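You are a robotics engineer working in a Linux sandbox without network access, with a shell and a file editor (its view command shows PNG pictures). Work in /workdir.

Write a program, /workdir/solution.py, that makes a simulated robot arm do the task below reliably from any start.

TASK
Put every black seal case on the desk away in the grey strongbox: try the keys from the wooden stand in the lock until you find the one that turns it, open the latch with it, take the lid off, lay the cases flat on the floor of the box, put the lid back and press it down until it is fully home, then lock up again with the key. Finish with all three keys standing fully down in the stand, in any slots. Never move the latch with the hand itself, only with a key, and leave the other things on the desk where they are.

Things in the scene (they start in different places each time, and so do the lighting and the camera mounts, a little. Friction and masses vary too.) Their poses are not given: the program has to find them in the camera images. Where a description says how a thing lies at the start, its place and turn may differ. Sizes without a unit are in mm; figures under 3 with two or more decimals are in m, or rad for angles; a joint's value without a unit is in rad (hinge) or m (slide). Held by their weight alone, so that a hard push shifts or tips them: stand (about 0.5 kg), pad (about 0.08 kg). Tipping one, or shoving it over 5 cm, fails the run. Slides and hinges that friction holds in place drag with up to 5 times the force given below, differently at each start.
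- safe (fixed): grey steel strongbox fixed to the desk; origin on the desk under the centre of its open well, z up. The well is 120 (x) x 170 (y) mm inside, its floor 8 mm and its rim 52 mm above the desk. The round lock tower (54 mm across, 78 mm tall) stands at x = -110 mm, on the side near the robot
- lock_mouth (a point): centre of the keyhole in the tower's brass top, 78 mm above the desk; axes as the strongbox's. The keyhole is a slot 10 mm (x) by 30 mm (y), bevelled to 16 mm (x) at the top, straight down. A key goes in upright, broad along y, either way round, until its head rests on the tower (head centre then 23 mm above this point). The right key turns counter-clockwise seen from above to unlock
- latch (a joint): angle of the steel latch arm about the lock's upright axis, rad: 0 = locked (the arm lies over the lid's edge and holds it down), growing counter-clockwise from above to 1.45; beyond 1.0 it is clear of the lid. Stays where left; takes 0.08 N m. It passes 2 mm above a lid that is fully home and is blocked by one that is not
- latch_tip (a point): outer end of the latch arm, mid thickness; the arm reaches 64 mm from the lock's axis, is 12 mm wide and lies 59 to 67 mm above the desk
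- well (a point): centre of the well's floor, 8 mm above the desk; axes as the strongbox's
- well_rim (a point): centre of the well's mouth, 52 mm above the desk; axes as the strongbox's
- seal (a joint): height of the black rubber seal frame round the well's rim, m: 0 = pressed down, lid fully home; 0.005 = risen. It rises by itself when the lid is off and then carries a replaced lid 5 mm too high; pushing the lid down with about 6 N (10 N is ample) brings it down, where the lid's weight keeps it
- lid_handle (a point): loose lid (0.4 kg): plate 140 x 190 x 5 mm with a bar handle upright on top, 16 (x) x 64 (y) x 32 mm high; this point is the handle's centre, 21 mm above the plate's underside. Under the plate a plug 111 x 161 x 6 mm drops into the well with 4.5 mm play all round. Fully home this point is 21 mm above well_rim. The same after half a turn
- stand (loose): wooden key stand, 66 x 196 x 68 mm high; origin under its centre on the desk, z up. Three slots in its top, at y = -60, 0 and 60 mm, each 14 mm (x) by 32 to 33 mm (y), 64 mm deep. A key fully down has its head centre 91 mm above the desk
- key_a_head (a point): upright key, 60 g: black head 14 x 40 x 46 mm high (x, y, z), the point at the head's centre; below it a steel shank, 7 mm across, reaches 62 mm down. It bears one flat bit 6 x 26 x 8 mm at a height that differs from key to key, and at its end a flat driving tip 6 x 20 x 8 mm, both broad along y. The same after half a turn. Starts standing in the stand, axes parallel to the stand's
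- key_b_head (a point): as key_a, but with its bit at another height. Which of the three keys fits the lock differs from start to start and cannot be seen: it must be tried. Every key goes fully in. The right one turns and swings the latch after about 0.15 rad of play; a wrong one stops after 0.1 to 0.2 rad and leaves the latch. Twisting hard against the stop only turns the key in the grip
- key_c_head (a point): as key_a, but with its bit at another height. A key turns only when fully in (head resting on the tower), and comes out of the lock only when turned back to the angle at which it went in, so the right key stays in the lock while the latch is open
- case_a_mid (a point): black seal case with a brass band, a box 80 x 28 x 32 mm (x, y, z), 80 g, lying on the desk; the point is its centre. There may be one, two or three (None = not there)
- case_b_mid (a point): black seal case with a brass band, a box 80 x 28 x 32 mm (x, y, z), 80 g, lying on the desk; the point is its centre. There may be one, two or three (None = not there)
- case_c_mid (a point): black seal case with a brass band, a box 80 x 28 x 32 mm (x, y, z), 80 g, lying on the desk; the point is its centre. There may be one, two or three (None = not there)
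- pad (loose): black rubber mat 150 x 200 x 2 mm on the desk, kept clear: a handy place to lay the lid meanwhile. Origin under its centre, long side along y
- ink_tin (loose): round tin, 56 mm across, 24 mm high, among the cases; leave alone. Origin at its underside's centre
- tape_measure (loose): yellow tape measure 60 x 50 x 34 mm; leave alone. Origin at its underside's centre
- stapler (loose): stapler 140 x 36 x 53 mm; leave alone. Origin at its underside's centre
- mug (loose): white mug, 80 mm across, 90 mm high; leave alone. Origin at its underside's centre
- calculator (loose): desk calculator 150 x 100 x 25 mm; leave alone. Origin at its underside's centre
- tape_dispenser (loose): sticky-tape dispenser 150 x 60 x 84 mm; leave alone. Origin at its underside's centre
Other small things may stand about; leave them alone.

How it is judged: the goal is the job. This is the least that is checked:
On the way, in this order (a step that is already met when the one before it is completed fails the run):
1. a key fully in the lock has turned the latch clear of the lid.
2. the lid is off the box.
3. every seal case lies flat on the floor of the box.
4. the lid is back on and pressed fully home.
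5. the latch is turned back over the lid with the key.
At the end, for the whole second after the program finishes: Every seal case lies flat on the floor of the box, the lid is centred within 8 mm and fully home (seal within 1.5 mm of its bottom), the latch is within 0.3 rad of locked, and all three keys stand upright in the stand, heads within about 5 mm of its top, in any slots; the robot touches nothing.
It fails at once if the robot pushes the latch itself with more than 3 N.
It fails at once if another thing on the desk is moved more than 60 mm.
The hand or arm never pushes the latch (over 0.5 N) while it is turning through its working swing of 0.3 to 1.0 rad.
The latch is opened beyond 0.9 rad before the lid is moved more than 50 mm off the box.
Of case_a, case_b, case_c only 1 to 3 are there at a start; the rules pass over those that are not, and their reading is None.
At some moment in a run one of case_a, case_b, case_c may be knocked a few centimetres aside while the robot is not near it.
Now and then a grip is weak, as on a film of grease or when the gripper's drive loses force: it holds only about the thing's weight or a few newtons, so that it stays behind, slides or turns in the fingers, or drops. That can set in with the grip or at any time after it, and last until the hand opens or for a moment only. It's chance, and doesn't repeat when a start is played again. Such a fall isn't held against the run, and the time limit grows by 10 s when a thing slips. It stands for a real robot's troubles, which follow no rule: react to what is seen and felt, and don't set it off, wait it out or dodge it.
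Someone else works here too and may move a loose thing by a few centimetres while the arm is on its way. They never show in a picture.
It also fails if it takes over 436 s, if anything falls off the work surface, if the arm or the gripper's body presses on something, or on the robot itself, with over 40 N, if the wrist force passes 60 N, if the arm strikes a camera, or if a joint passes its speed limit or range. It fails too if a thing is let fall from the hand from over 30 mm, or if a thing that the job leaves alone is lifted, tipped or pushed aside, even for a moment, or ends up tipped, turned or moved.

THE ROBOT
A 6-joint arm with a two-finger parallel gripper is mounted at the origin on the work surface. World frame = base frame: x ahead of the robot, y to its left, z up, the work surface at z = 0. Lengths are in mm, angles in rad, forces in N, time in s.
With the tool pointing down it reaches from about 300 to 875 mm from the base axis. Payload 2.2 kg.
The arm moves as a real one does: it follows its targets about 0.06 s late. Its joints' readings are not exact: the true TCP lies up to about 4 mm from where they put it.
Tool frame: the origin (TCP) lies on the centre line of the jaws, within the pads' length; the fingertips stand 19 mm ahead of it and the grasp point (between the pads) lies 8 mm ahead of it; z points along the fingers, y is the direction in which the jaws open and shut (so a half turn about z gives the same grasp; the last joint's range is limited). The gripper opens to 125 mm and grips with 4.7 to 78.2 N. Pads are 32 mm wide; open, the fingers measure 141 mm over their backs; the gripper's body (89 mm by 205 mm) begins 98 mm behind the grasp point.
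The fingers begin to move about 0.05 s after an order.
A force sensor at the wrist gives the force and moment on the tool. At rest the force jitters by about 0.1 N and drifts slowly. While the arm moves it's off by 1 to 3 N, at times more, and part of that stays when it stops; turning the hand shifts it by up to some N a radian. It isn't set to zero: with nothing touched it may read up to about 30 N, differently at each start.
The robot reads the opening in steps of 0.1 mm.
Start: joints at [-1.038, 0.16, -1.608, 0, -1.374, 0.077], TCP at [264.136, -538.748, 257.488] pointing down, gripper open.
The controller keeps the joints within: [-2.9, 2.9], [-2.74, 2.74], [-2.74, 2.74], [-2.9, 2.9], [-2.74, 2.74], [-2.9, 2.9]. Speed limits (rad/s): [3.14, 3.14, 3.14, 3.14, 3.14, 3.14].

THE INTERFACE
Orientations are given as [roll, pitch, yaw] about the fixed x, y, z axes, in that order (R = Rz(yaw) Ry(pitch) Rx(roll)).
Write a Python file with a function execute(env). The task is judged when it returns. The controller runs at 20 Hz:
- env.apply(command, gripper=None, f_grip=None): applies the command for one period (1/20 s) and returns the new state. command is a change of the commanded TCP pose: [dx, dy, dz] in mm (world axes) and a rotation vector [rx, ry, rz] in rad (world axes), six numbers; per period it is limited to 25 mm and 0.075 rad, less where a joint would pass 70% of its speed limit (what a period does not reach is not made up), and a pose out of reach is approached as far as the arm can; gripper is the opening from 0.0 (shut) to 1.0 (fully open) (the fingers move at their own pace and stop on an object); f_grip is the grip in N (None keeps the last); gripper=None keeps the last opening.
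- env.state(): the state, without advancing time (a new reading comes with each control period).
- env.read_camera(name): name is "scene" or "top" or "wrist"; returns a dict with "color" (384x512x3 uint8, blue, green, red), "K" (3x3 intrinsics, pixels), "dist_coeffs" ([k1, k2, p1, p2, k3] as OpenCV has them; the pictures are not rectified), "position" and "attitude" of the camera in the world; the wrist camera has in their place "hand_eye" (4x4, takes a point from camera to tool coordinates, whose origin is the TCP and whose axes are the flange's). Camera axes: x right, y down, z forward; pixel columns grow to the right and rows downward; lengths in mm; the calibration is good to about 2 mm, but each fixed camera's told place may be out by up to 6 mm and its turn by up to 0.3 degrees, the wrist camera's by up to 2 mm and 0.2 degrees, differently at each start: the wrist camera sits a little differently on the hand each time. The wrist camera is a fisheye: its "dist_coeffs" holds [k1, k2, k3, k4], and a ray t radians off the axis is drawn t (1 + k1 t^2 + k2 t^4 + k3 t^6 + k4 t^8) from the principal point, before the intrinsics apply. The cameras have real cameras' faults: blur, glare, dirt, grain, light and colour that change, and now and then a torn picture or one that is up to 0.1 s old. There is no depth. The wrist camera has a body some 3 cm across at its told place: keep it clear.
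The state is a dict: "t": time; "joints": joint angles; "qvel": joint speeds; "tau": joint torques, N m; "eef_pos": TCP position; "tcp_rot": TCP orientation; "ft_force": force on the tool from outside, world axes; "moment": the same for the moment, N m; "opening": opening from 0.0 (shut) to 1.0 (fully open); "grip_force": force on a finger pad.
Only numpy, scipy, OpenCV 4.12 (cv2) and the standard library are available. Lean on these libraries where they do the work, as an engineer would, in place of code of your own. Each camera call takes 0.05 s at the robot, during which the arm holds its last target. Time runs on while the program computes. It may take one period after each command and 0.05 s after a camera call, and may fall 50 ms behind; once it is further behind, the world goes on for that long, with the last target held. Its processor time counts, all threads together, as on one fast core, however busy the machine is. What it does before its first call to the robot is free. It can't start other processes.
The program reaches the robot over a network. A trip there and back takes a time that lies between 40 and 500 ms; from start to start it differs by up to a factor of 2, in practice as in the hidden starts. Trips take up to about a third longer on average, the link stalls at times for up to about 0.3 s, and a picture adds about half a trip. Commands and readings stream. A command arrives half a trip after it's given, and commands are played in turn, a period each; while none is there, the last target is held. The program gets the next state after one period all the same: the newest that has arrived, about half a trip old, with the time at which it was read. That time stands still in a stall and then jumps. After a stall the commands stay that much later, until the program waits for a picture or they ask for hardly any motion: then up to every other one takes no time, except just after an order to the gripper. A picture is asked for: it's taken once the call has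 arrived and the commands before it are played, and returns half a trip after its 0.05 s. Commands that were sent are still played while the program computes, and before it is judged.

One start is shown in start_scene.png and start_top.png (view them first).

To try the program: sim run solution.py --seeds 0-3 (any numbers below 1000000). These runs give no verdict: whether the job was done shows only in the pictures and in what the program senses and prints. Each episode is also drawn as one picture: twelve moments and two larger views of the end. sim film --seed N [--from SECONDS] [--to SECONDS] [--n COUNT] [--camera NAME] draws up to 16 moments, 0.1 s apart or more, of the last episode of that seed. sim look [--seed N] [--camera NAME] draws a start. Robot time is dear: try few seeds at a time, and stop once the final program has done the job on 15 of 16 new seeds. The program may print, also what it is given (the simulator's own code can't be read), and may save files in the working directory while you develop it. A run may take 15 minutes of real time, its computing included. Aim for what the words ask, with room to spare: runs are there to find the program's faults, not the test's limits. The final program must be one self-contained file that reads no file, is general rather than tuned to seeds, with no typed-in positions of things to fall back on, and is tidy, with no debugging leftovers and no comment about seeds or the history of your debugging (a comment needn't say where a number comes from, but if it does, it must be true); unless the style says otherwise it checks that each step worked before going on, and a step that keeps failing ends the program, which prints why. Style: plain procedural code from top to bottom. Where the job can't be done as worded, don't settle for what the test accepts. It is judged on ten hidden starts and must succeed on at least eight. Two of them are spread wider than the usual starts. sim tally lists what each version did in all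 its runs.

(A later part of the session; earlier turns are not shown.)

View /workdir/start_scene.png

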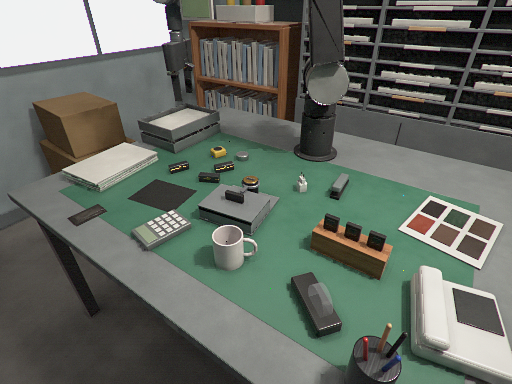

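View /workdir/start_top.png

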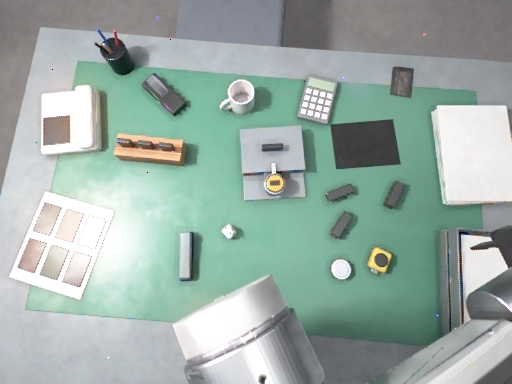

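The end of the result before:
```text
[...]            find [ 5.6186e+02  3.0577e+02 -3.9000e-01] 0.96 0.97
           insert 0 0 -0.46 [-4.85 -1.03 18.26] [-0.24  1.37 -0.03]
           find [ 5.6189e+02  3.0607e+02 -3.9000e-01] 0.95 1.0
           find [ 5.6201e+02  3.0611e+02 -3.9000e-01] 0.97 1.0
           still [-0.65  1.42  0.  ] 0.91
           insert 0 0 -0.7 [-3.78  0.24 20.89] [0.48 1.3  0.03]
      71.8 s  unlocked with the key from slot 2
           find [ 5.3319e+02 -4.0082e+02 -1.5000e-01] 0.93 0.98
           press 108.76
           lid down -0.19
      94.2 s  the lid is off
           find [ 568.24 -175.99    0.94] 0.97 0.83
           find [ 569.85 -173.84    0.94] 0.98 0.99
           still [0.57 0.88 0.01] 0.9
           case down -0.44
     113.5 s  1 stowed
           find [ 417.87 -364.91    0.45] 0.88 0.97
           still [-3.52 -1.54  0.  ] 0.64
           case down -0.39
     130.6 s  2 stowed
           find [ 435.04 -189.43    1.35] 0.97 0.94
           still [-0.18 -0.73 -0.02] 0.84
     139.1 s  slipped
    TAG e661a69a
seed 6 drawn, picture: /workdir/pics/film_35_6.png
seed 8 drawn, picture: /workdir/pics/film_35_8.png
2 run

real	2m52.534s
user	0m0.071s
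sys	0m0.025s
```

View /workdir/pics/film_35_6.png

```bash
cd /workdir; cat > lg.py <<'E'
import pickle,sys,numpy as np
np.set_printoptions(precision=2,suppress=True,linewidth=220)
log,views=pickle.load(open(f'd/r{sys.argv[1]}.pkl','rb'))
a,b=float(sys.argv[2]),float(sys.argv[3]); n=int(sys.argv[4]) if len(sys.argv)>4 else 1
for names,cmd,k,s in [l for l in log if a<=l[3]['t']<=b][::n]:
    print('%.2f'%s['t'],'/'.join(names[-4:-1]),cmd,s['eef_pos'],'%.3f'%s['tcp_rot'][2],'F',s['ft_force'],'M',s['moment'],'o %.1f g %.1f'%(s['opening']*125,s['grip_force']),k or '')
E
cat > vw.py <<'E'
import pickle,sys,numpy as np,cv2
log,views=pickle.load(open(f'd/r{sys.argv[1]}.pkl','rb'))
a,b=float(sys.argv[2]),float(sys.argv[3]); ims=[]
for t,names,cmd,held,v in views:
    if a<=t<=b:
        im=cv2.convertScaleAbs(v['image'],alpha=240/np.percentile(v['image'],99)); cv2.putText(im,'%.1f %s'%(t,'/'.join(names[1:4])),(3,375),0,.45,(0,255,255),1); ims.append(im)
while len(ims)%4: ims.append(ims[0]*0)
cv2.imwrite('m.png',np.vstack([np.hstack(ims[i:i+4]) for i in range(0,len(ims),4)]))
E
python3 lg.py 8 135.5 140; python3 vw.py 6 45 190
```

View /workdir/m.png

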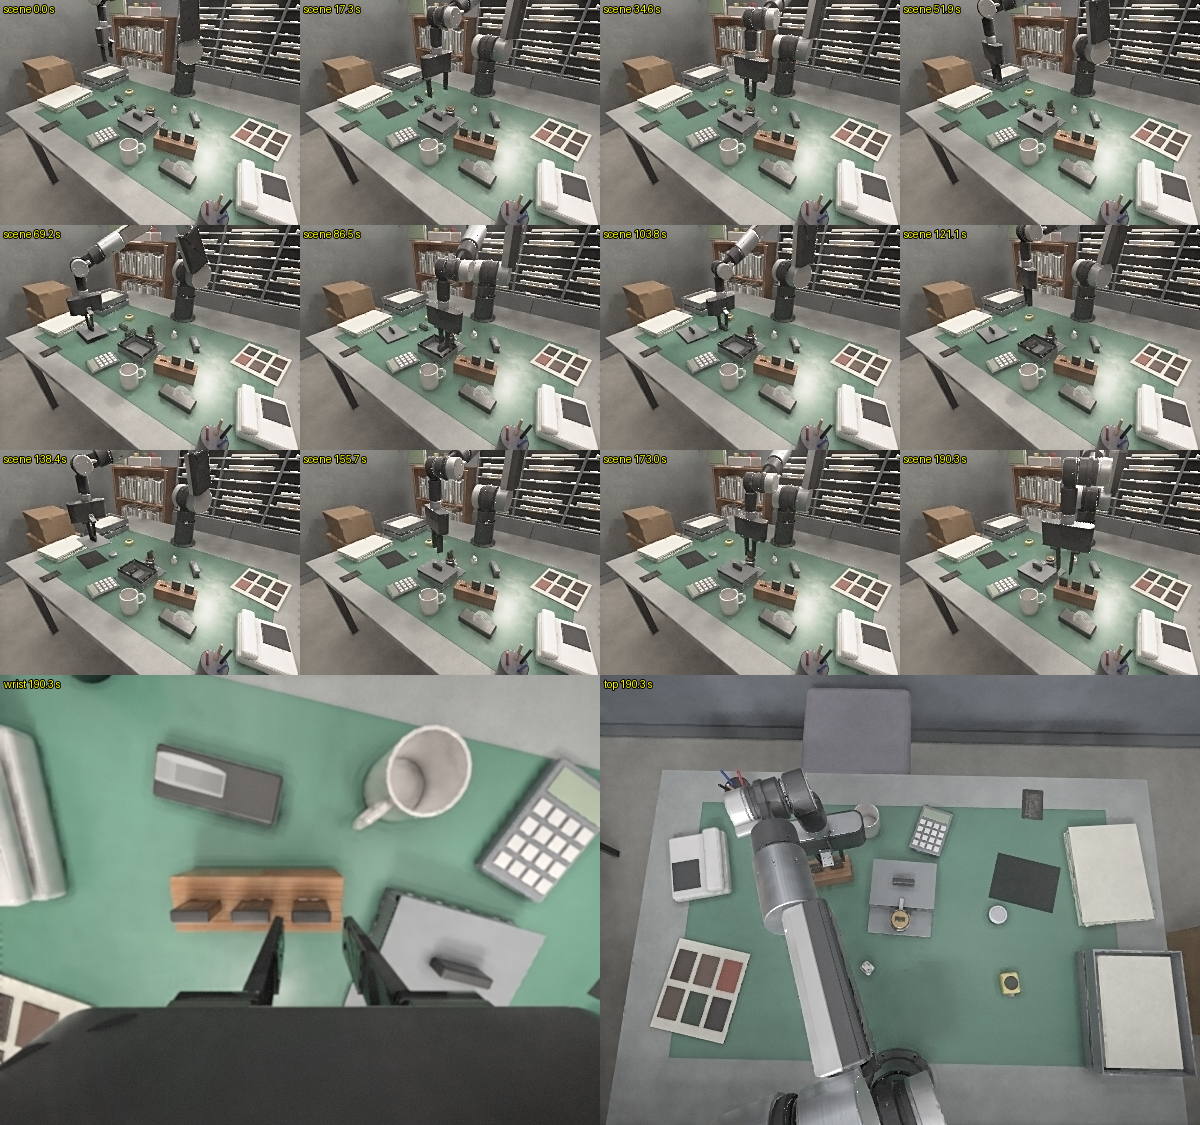

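```text
135.50 stow_case/feel/settle [ 435.04 -189.43   59.      1.35    0.  ] [ 434.92 -189.47   58.68] 1.345 F [0.66 0.99 8.  ] M [-0.05  0.14 -0.  ] o 46.0 g 0.0 
135.55 stow_case/feel/settle [ 435.04 -189.43   59.      1.35    0.  ] [ 435.05 -189.52   58.77] 1.345 F [0.61 0.56 8.1 ] M [-0.07  0.13 -0.01] o 46.0 g 0.0 
135.60 stow_case/feel/settle [ 435.04 -189.43   59.      1.35    0.  ] [ 435.07 -189.52   58.79] 1.345 F [0.84 0.75 8.33] M [-0.05  0.11  0.01] o 46.0 g 0.0 
135.65 stow_case/feel/settle [ 435.04 -189.43   59.      1.35    0.  ] [ 434.96 -189.48   58.71] 1.345 F [0.56 0.9  7.95] M [-0.06  0.13  0.  ] o 46.0 g 0.0 
135.70 stow_case/feel/hold [ 435.04 -189.43   59.      1.35    0.  ] [ 434.97 -189.48   58.72] 1.345 F [0.86 0.52 8.01] M [-0.05  0.13 -0.  ] o 46.0 g 0.0 
135.75 stow_case/feel/hold [ 435.04 -189.43   59.      1.35    0.  ] [ 435.06 -189.52   58.78] 1.345 F [0.59 0.79 8.38] M [-0.07  0.12 -0.  ] o 46.0 g 0.0 
135.80 stow_cases/stow_case/feel [ 435.04 -189.43   59.      1.35    0.  ] [ 435.03 -189.51   58.76] 1.345 F [1.01 0.85 8.05] M [-0.06  0.11  0.  ] o 46.0 g 0.0 
135.85 stow_cases/stow_case/feel [ 435.04 -189.43   57.75    1.35    0.  ] [ 434.96 -189.48   58.71] 1.345 F [0.61 0.73 8.05] M [-0.07  0.14 -0.  ] o 46.0 g 0.0 
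135.90 stow_cases/stow_case/feel [ 435.04 -189.43   56.5     1.35    0.  ] [ 435.02 -189.43   58.73] 1.345 F [0.77 0.73 8.05] M [-0.06  0.13  0.01] o 46.0 g 0.0 
135.95 stow_cases/stow_case/feel [ 435.04 -189.43   55.25    1.35    0.  ] [ 435.07 -189.43   58.78] 1.345 F [0.67 1.13 8.34] M [-0.06  0.13 -0.  ] o 46.0 g 0.0 
136.00 stow_cases/stow_case/feel [ 435.04 -189.43   54.      1.35    0.  ] [ 435.22 -189.5    58.86] 1.345 F [0.75 0.96 8.44] M [-0.06  0.12  0.01] o 46.0 g 0.0 
136.05 stow_cases/stow_case/feel [ 435.04 -189.43   53.78    1.35    0.  ] [ 435.2  -189.59   58.85] 1.345 F [0.55 0.98 8.72] M [-0.06  0.17 -0.  ] o 46.0 g 0.0 
136.10 stow_cases/stow_case/feel [ 435.04 -189.43   53.78    1.35    0.  ] [ 435.61 -189.72   58.17] 1.345 F [0.69 0.86 8.46] M [-0.05  0.11 -0.01] o 46.0 g 0.0 
136.15 stow_cases/stow_case/feel [ 435.04 -189.43   53.78    1.35    0.  ] [ 435.96 -189.87   56.96] 1.345 F [0.23 0.98 8.09] M [-0.08  0.12 -0.  ] o 46.0 g 0.0 
136.20 stow_cases/stow_case/feel [ 435.04 -189.43   53.17    1.35    0.  ] [ 436.25 -189.96   55.75] 1.345 F [1.29 0.84 7.64] M [-0.06  0.12  0.  ] o 46.0 g 0.0 
136.25 stow_cases/stow_case/feel [ 435.04 -189.43   51.96    1.35    0.  ] [ 436.25 -189.99   54.84] 1.345 F [1.36 0.45 7.89] M [-0.08  0.11 -0.  ] o 46.0 g 0.0 
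136.30 stow_cases/stow_case/feel [ 435.04 -189.43   50.75    1.35    0.  ] [ 435.83 -189.83   54.41] 1.345 F [0.31 0.72 8.26] M [-0.07  0.16  0.01] o 46.0 g 0.0 
136.35 stow_cases/stow_case/feel [ 435.04 -189.43   49.84    1.35    0.  ] [ 435.72 -189.78   54.32] 1.345 F [0.4  0.93 8.33] M [-0.05  0.15  0.01] o 46.0 g 0.0 
136.40 stow_cases/stow_case/feel [ 435.04 -189.43   49.41    1.35    0.  ] [ 435.97 -189.89   54.13] 1.345 F [0.64 0.96 8.84] M [-0.08  0.15  0.  ] o 46.0 g 0.0 
136.45 stow_cases/stow_case/feel [ 435.04 -189.43   49.32    1.35    0.  ] [ 436.26 -189.96   53.3 ] 1.345 F [1.15 1.23 8.99] M [-0.07  0.1  -0.  ] o 46.0 g 0.0 
136.50 stow_cases/stow_case/feel [ 435.04 -189.43   49.13    1.35    0.  ] [ 435.94 -189.89   51.8 ] 1.345 F [0.96 0.63 8.28] M [-0.07  0.1  -0.01] o 46.0 g 0.0 
136.55 stow_cases/stow_case/feel [ 435.04 -189.43   48.3     1.35    0.  ] [ 435.23 -189.64   50.22] 1.345 F [0.59 1.23 7.89] M [-0.06  0.13  0.  ] o 46.0 g 0.0 
136.60 stow_cases/stow_case/feel [ 435.04 -189.43   47.05    1.35    0.  ] [ 434.67 -189.45   49.15] 1.345 F [0.53 1.   8.14] M [-0.05  0.15 -0.01] o 46.0 g 0.0 
136.65 stow_cases/stow_case/feel [ 435.04 -189.43   45.8     1.35    0.  ] [ 434.55 -189.43   48.8 ] 1.345 F [0.77 0.95 8.13] M [-0.06  0.15 -0.  ] o 46.0 g 0.0 
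136.70 stow_cases/stow_case/feel [ 435.04 -189.43   44.55    1.35    0.  ] [ 434.9  -189.52   48.89] 1.345 F [0.94 0.61 8.32] M [-0.06  0.14 -0.  ] o 46.0 g 0.0 
136.75 stow_cases/stow_case/feel [ 435.04 -189.43   43.8     1.35    0.  ] [ 435.48 -189.71   48.76] 1.345 F [0.9  1.07 8.93] M [-0.07  0.11 -0.  ] o 46.0 g 0.0 
136.80 stow_cases/stow_case/feel [ 435.04 -189.43   43.8     1.35    0.  ] [ 435.85 -189.85   47.93] 1.345 F [1.28 0.85 9.  ] M [-0.08  0.09 -0.01] o 46.0 g 0.0 
136.85 stow_cases/stow_case/feel [ 435.04 -189.43   43.76    1.35    0.  ] [ 435.59 -189.76   46.48] 1.345 F [0.84 0.25 8.67] M [-0.08  0.11 -0.01] o 46.0 g 0.0 
136.90 stow_cases/stow_case/feel [ 435.04 -189.43   42.93    1.35    0.  ] [ 435.06 -189.58   44.86] 1.345 F [0.8  0.67 8.71] M [-0.05  0.13 -0.  ] o 46.0 g 0.0 
136.95 stow_cases/stow_case/feel [ 435.04 -189.43   41.68    1.35    0.  ] [ 434.62 -189.45   43.56] 1.345 F [0.56 0.53 7.81] M [-0.08  0.13  0.01] o 46.0 g 0.0 
137.00 stow_cases/stow_case/feel [ 435.04 -189.43   40.43    1.35    0.  ] [ 434.3  -189.35   42.99] 1.345 F [0.48 0.72 7.9 ] M [-0.05  0.15 -0.  ] o 46.0 g 0.0 
137.05 stow_cases/stow_case/feel [ 435.04 -189.43   39.18    1.35    0.  ] [ 434.49 -189.39   43.14] 1.345 F [0.45 0.87 8.15] M [-0.05  0.16 -0.  ] o 46.0 g 0.0 
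137.10 stow_cases/stow_case/feel [ 435.04 -189.43   37.99    1.35    0.  ] [ 435.28 -189.66   43.23] 1.345 F [0.89 0.59 8.63] M [-0.07  0.11 -0.  ] o 46.0 g 0.0 
137.14 stow_cases/stow_case/feel [ 435.04 -189.43   37.99    1.35    0.  ] [ 435.75 -189.81   42.68] 1.345 F [1.14 1.07 8.89] M [-0.08  0.1   0.01] o 46.0 g 0.0 
137.20 stow_cases/stow_case/feel [ 435.04 -189.43   37.99    1.35    0.  ] [ 435.6  -189.78   41.11] 1.345 F [1.   0.72 8.38] M [-0.08  0.12  0.01] o 46.0 g 0.0 
137.25 stow_cases/stow_case/feel [ 435.04 -189.43   37.68    1.35    0.  ] [ 435.15 -189.61   39.53] 1.345 F [1.26 0.61 8.12] M [-0.06  0.14 -0.01] o 46.0 g 0.0 
137.29 stow_cases/stow_case/feel [ 435.04 -189.43   36.43    1.35    0.  ] [ 434.89 -189.53   38.31] 1.345 F [1.16 1.21 7.86] M [-0.07  0.12 -0.  ] o 46.0 g 0.0 
137.35 stow_cases/stow_case/feel [ 435.04 -189.43   35.18    1.35    0.  ] [ 434.38 -189.39   37.2 ] 1.345 F [0.58 1.04 7.8 ] M [-0.07  0.14 -0.01] o 46.0 g 0.0 
137.40 stow_cases/stow_case/feel [ 435.04 -189.43   33.93    1.35    0.  ] [ 434.33 -189.34   37.21] 1.345 F [0.48 1.24 8.35] M [-0.04  0.17 -0.  ] o 46.0 g 0.0 
137.45 stow_cases/stow_case/feel [ 435.04 -189.43   32.68    1.35    0.  ] [ 434.98 -189.55   37.49] 1.345 F [0.97 1.09 8.54] M [-0.06  0.11  0.  ] o 46.0 g 0.0 
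137.50 stow_cases/stow_case/feel [ 435.04 -189.43   32.21    1.35    0.  ] [ 435.57 -189.76   37.13] 1.345 F [1.4  0.72 8.85] M [-0.07  0.11 -0.01] o 46.0 g 0.0 
137.55 stow_cases/stow_case/feel [ 435.04 -189.43   32.21    1.35    0.  ] [ 435.71 -189.79   35.94] 1.345 F [1.19 0.76 8.24] M [-0.06  0.1   0.  ] o 46.0 g 0.0 
137.60 stow_cases/stow_case/feel [ 435.04 -189.43   32.13    1.35    0.  ] [ 435.34 -189.72   34.44] 1.345 F [0.74 0.47 8.11] M [-0.06  0.13 -0.03] o 46.0 g 0.0 
137.65 stow_cases/stow_case/feel [ 435.04 -189.43   30.94    1.35    0.  ] [ 435.01 -189.56   32.92] 1.345 F [0.15 0.8  8.34] M [-0.06  0.11 -0.02] o 46.0 g 0.0 
137.70 stow_cases/stow_case/feel [ 435.04 -189.43   29.69    1.35    0.  ] [ 434.58 -189.46   31.79] 1.345 F [0.71 1.12 8.15] M [-0.07  0.13 -0.01] o 46.0 g 0.0 
137.75 stow_cases/stow_case/feel [ 435.04 -189.43   29.      1.35    0.  ] [ 434.32 -189.36   31.43] 1.345 F [0.62 1.02 7.94] M [-0.06  0.16  0.01] o 46.0 g 0.0 
137.80 stow_cases/stow_case/feel [ 435.04 -189.43   29.      1.35    0.  ] [ 434.67 -189.46   31.65] 1.345 F [0.53 1.19 8.67] M [-0.05  0.15 -0.  ] o 46.0 g 0.0 
137.85 stow_cases/stow_case/feel [ 435.04 -189.43   29.      1.35    0.  ] [ 435.51 -189.75   31.55] 1.345 F [0.55 0.97 8.62] M [-0.07  0.11 -0.01] o 46.0 g 0.0 
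137.90 stow_cases/stow_case/feel [ 435.04 -189.43   29.      1.35    0.  ] [ 435.84 -189.85   30.53] 1.345 F [0.9  0.85 8.36] M [-0.09  0.07 -0.01] o 46.0 g 0.0 
137.95 stow_cases/stow_case/feel [ 435.04 -189.43   29.      1.35    0.  ] [ 435.24 -189.69   29.2 ] 1.345 F [1.07 1.27 7.91] M [-0.09  0.12  0.  ] o 46.0 g 0.0 
137.99 stow_cases/stow_case/grip [ 435.04 -189.43   29.      1.35    0.  ] [ 434.56 -189.43   28.48] 1.345 F [0.42 0.89 7.65] M [-0.05  0.15  0.01] o 46.0 g 0.0 {'gripper': 0.0, 'f_grip': 35.0}
138.05 stow_cases/stow_case/grip [ 435.04 -189.43   29.      1.35    0.  ] [ 434.45 -189.39   28.38] 1.345 F [0.31 0.98 8.25] M [-0.04  0.14 -0.02] o 46.0 g 0.0 
138.09 stow_cases/stow_case/grip [ 435.04 -189.43   29.      1.35    0.  ] [ 434.82 -189.53   28.61] 1.345 F [1.23 0.98 8.56] M [-0.06  0.11 -0.01] o 46.0 g 0.0 
138.15 stow_cases/stow_case/grip [ 435.04 -189.43   29.      1.35    0.  ] [ 434.83 -189.53   28.57] 1.345 F [0.92 0.77 8.73] M [-0.08  0.1   0.  ] o 46.0 g 0.0 
138.20 stow_cases/stow_case/grip [ 435.04 -189.43   29.      1.35    0.  ] [ 434.53 -189.42   28.38] 1.345 F [0.41 0.95 7.92] M [-0.05  0.14  0.01] o 46.0 g 0.0 
138.25 stow_cases/stow_case/grip [ 435.04 -189.43   29.      1.35    0.  ] [ 434.69 -189.48   28.48] 1.345 F [0.76 0.86 8.22] M [-0.06  0.14 -0.  ] o 41.5 g 0.0 
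138.30 stow_cases/stow_case/grip [ 435.04 -189.43   29.      1.35    0.  ] [ 434.91 -189.55   28.62] 1.345 F [1.12 0.63 8.37] M [-0.07  0.1  -0.  ] o 30.9 g 0.0 
138.35 stow_cases/stow_case/grip [ 435.04 -189.43   29.      1.35    0.  ] [ 434.9  -189.55   28.61] 1.345 F [ 1.5   1.32 12.63] M [ 0.11  0.07 -0.  ] o 27.8 g 34.9 
138.40 stow_cases/stow_case/grip [ 435.04 -189.43   29.      1.35    0.  ] [ 434.91 -189.54   28.63] 1.345 F [0.87 0.86 8.62] M [-0.05  0.11 -0.  ] o 27.8 g 34.9 
138.45 stow_cases/stow_case/grip [ 435.04 -189.43   29.      1.35    0.  ] [ 434.91 -189.55   28.63] 1.345 F [1.   1.06 8.7 ] M [-0.03  0.12 -0.  ] o 27.8 g 34.9 
138.50 stow_cases/stow_case/grip [ 435.04 -189.43   29.      1.35    0.  ] [ 434.91 -189.55   28.63] 1.345 F [0.81 1.02 9.21] M [-0.02  0.11 -0.01] o 27.8 g 34.9 
138.55 stow_cases/stow_case/grip [ 435.04 -189.43   29.      1.35    0.  ] [ 434.87 -189.54   28.6 ] 1.345 F [0.85 0.92 9.2 ] M [-0.05  0.12  0.  ] o 27.9 g 9.1 
138.60 stow_case/travel/move [ 435.04 -189.43   29.      1.35    0.  ] [ 434.86 -189.55   28.58] 1.345 F [1.13 0.76 8.86] M [-0.07  0.08 -0.01] o 27.9 g 6.0 
138.65 stow_case/travel/move [ 435.04 -189.43   30.35    1.35    0.  ] [ 434.86 -189.54   28.56] 1.345 F [1.07 0.76 8.54] M [-0.06  0.08  0.  ] o 27.9 g 5.7 
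138.70 stow_case/travel/move [ 435.04 -189.43   34.37    1.35    0.  ] [ 434.86 -189.54   28.57] 1.345 F [0.95 0.9  8.78] M [-0.07  0.08  0.  ] o 27.9 g 5.7 
138.75 stow_case/travel/move [ 435.04 -189.43   40.88    1.35    0.  ] [ 434.86 -189.54   28.57] 1.345 F [1.13 1.08 8.66] M [-0.07  0.1  -0.  ] o 27.9 g 5.7 
138.80 stow_case/travel/move [ 435.04 -189.43   49.65    1.35    0.  ] [ 434.85 -189.54   28.57] 1.345 F [1.03 0.78 8.01] M [-0.09  0.09  0.01] o 27.9 g 5.7 
138.85 stow_case/travel/move [ 435.04 -189.43   60.33    1.35    0.  ] [ 434.66 -189.48   28.83] 1.345 F [1.28 0.71 6.61] M [-0.11  0.04 -0.01] o 27.9 g 5.7 
138.90 stow_case/travel/move [ 435.04 -189.43   72.52    1.35    0.  ] [ 433.41 -189.03   30.83] 1.344 F [1.43 1.54 5.63] M [-0.08  0.08 -0.  ] o 27.9 g 5.7 
138.95 stow_case/travel/move [ 435.04 -189.43   85.75    1.35    0.  ] [ 431.77 -188.4    35.68] 1.344 F [-0.25  1.05  6.51] M [-0.03  0.21 -0.01] o 27.9 g 5.7 
139.00 stow_case/travel/move [ 435.04 -189.43   99.5     1.35    0.  ] [ 431.55 -188.32   43.77] 1.344 F [-0.37  1.14  5.65] M [-0.04  0.22 -0.01] o 27.9 g 5.7 
139.05 stow_case/travel/move [ 435.04 -189.43  113.25    1.35    0.  ] [ 432.52 -188.65   54.5 ] 1.344 F [ 1.33 -0.76  7.51] M [-0.07  0.11 -0.01] o 20.7 g 0.0 
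139.10 take_view/take_view/settle [ 435.04 -189.43  126.48    1.35    0.  ] [ 433.43 -188.91   66.87] 1.345 F [ 0.74 -0.19  7.06] M [-0.06  0.08 -0.  ] o 7.3 g 0.0 
139.15 take_view/take_view/settle [ 435.04 -189.43  126.48    1.35    0.  ] [ 433.81 -189.03   80.22] 1.345 F [0.51 2.05 8.84] M [-0.07  0.11  0.01] o 2.5 g 0.0 
139.20 take_view/take_view/settle [ 435.04 -189.43  126.48    1.35    0.  ] [ 434.09 -189.09   94.19] 1.345 F [-0.56  1.68  8.52] M [-0.06  0.14 -0.01] o 0.9 g 0.0 
139.25 take_view/take_view/settle [ 435.04 -189.43  126.48    1.35    0.  ] [ 434.44 -189.2   108.4 ] 1.345 F [-0.51  0.77  7.66] M [-0.06  0.13  0.01] o 0.5 g 0.0 
139.30 take_view/take_view/settle [ 435.04 -189.43  126.48    1.35    0.  ] [ 435.04 -189.41  122.2 ] 1.345 F [-2.25  1.69 10.88] M [ 0.01  0.36 -0.  ] o 0.5 g 0.0 
139.35 take_view/take_view/settle [ 435.04 -189.43  126.48    1.35    0.  ] [ 439.29 -190.79  131.69] 1.345 F [ 2.51  0.42 14.18] M [-0.1   0.01 -0.  ] o 0.5 g 0.0 
139.40 take_view/take_view/settle [ 435.04 -189.43  126.48    1.35    0.  ] [ 440.26 -191.15  131.92] 1.345 F [ 4.6  -0.95 10.35] M [-0.2  -0.27  0.  ] o 0.5 g 0.0 
139.45 take_view/take_view/settle [ 435.04 -189.43  126.48    1.35    0.  ] [ 435.45 -189.61  127.95] 1.344 F [-1.94  0.65  5.68] M [-0.04  0.41 -0.01] o 0.5 g 0.0 
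139.50 take_view/take_view/settle [ 435.04 -189.43  126.48    1.35    0.  ] [ 434.61 -189.05  126.5 ] 1.345 F [0.82 1.76 6.96] M [ 0.    0.16 -0.  ] o 0.5 g 0.0 
139.55 take_view/take_view/settle [ 435.04 -189.43  126.48    1.35    0.  ] [ 435.18 -189.6   126.75] 1.345 F [1.01 0.16 9.14] M [-0.11  0.12  0.  ] o 0.5 g 0.0 
139.60 take_view/take_view/settle [ 435.04 -189.43  126.48    1.35    0.  ] [ 434.9  -189.3   126.28] 1.345 F [0.89 1.26 8.05] M [-0.05  0.1  -0.  ] o 0.5 g 0.0 
139.65 take_view/take_view/settle [ 435.04 -189.43  126.48    1.35    0.  ] [ 434.23 -189.08  125.64] 1.345 F [0.22 0.81 7.78] M [-0.04  0.18  0.  ] o 0.5 g 0.0
```

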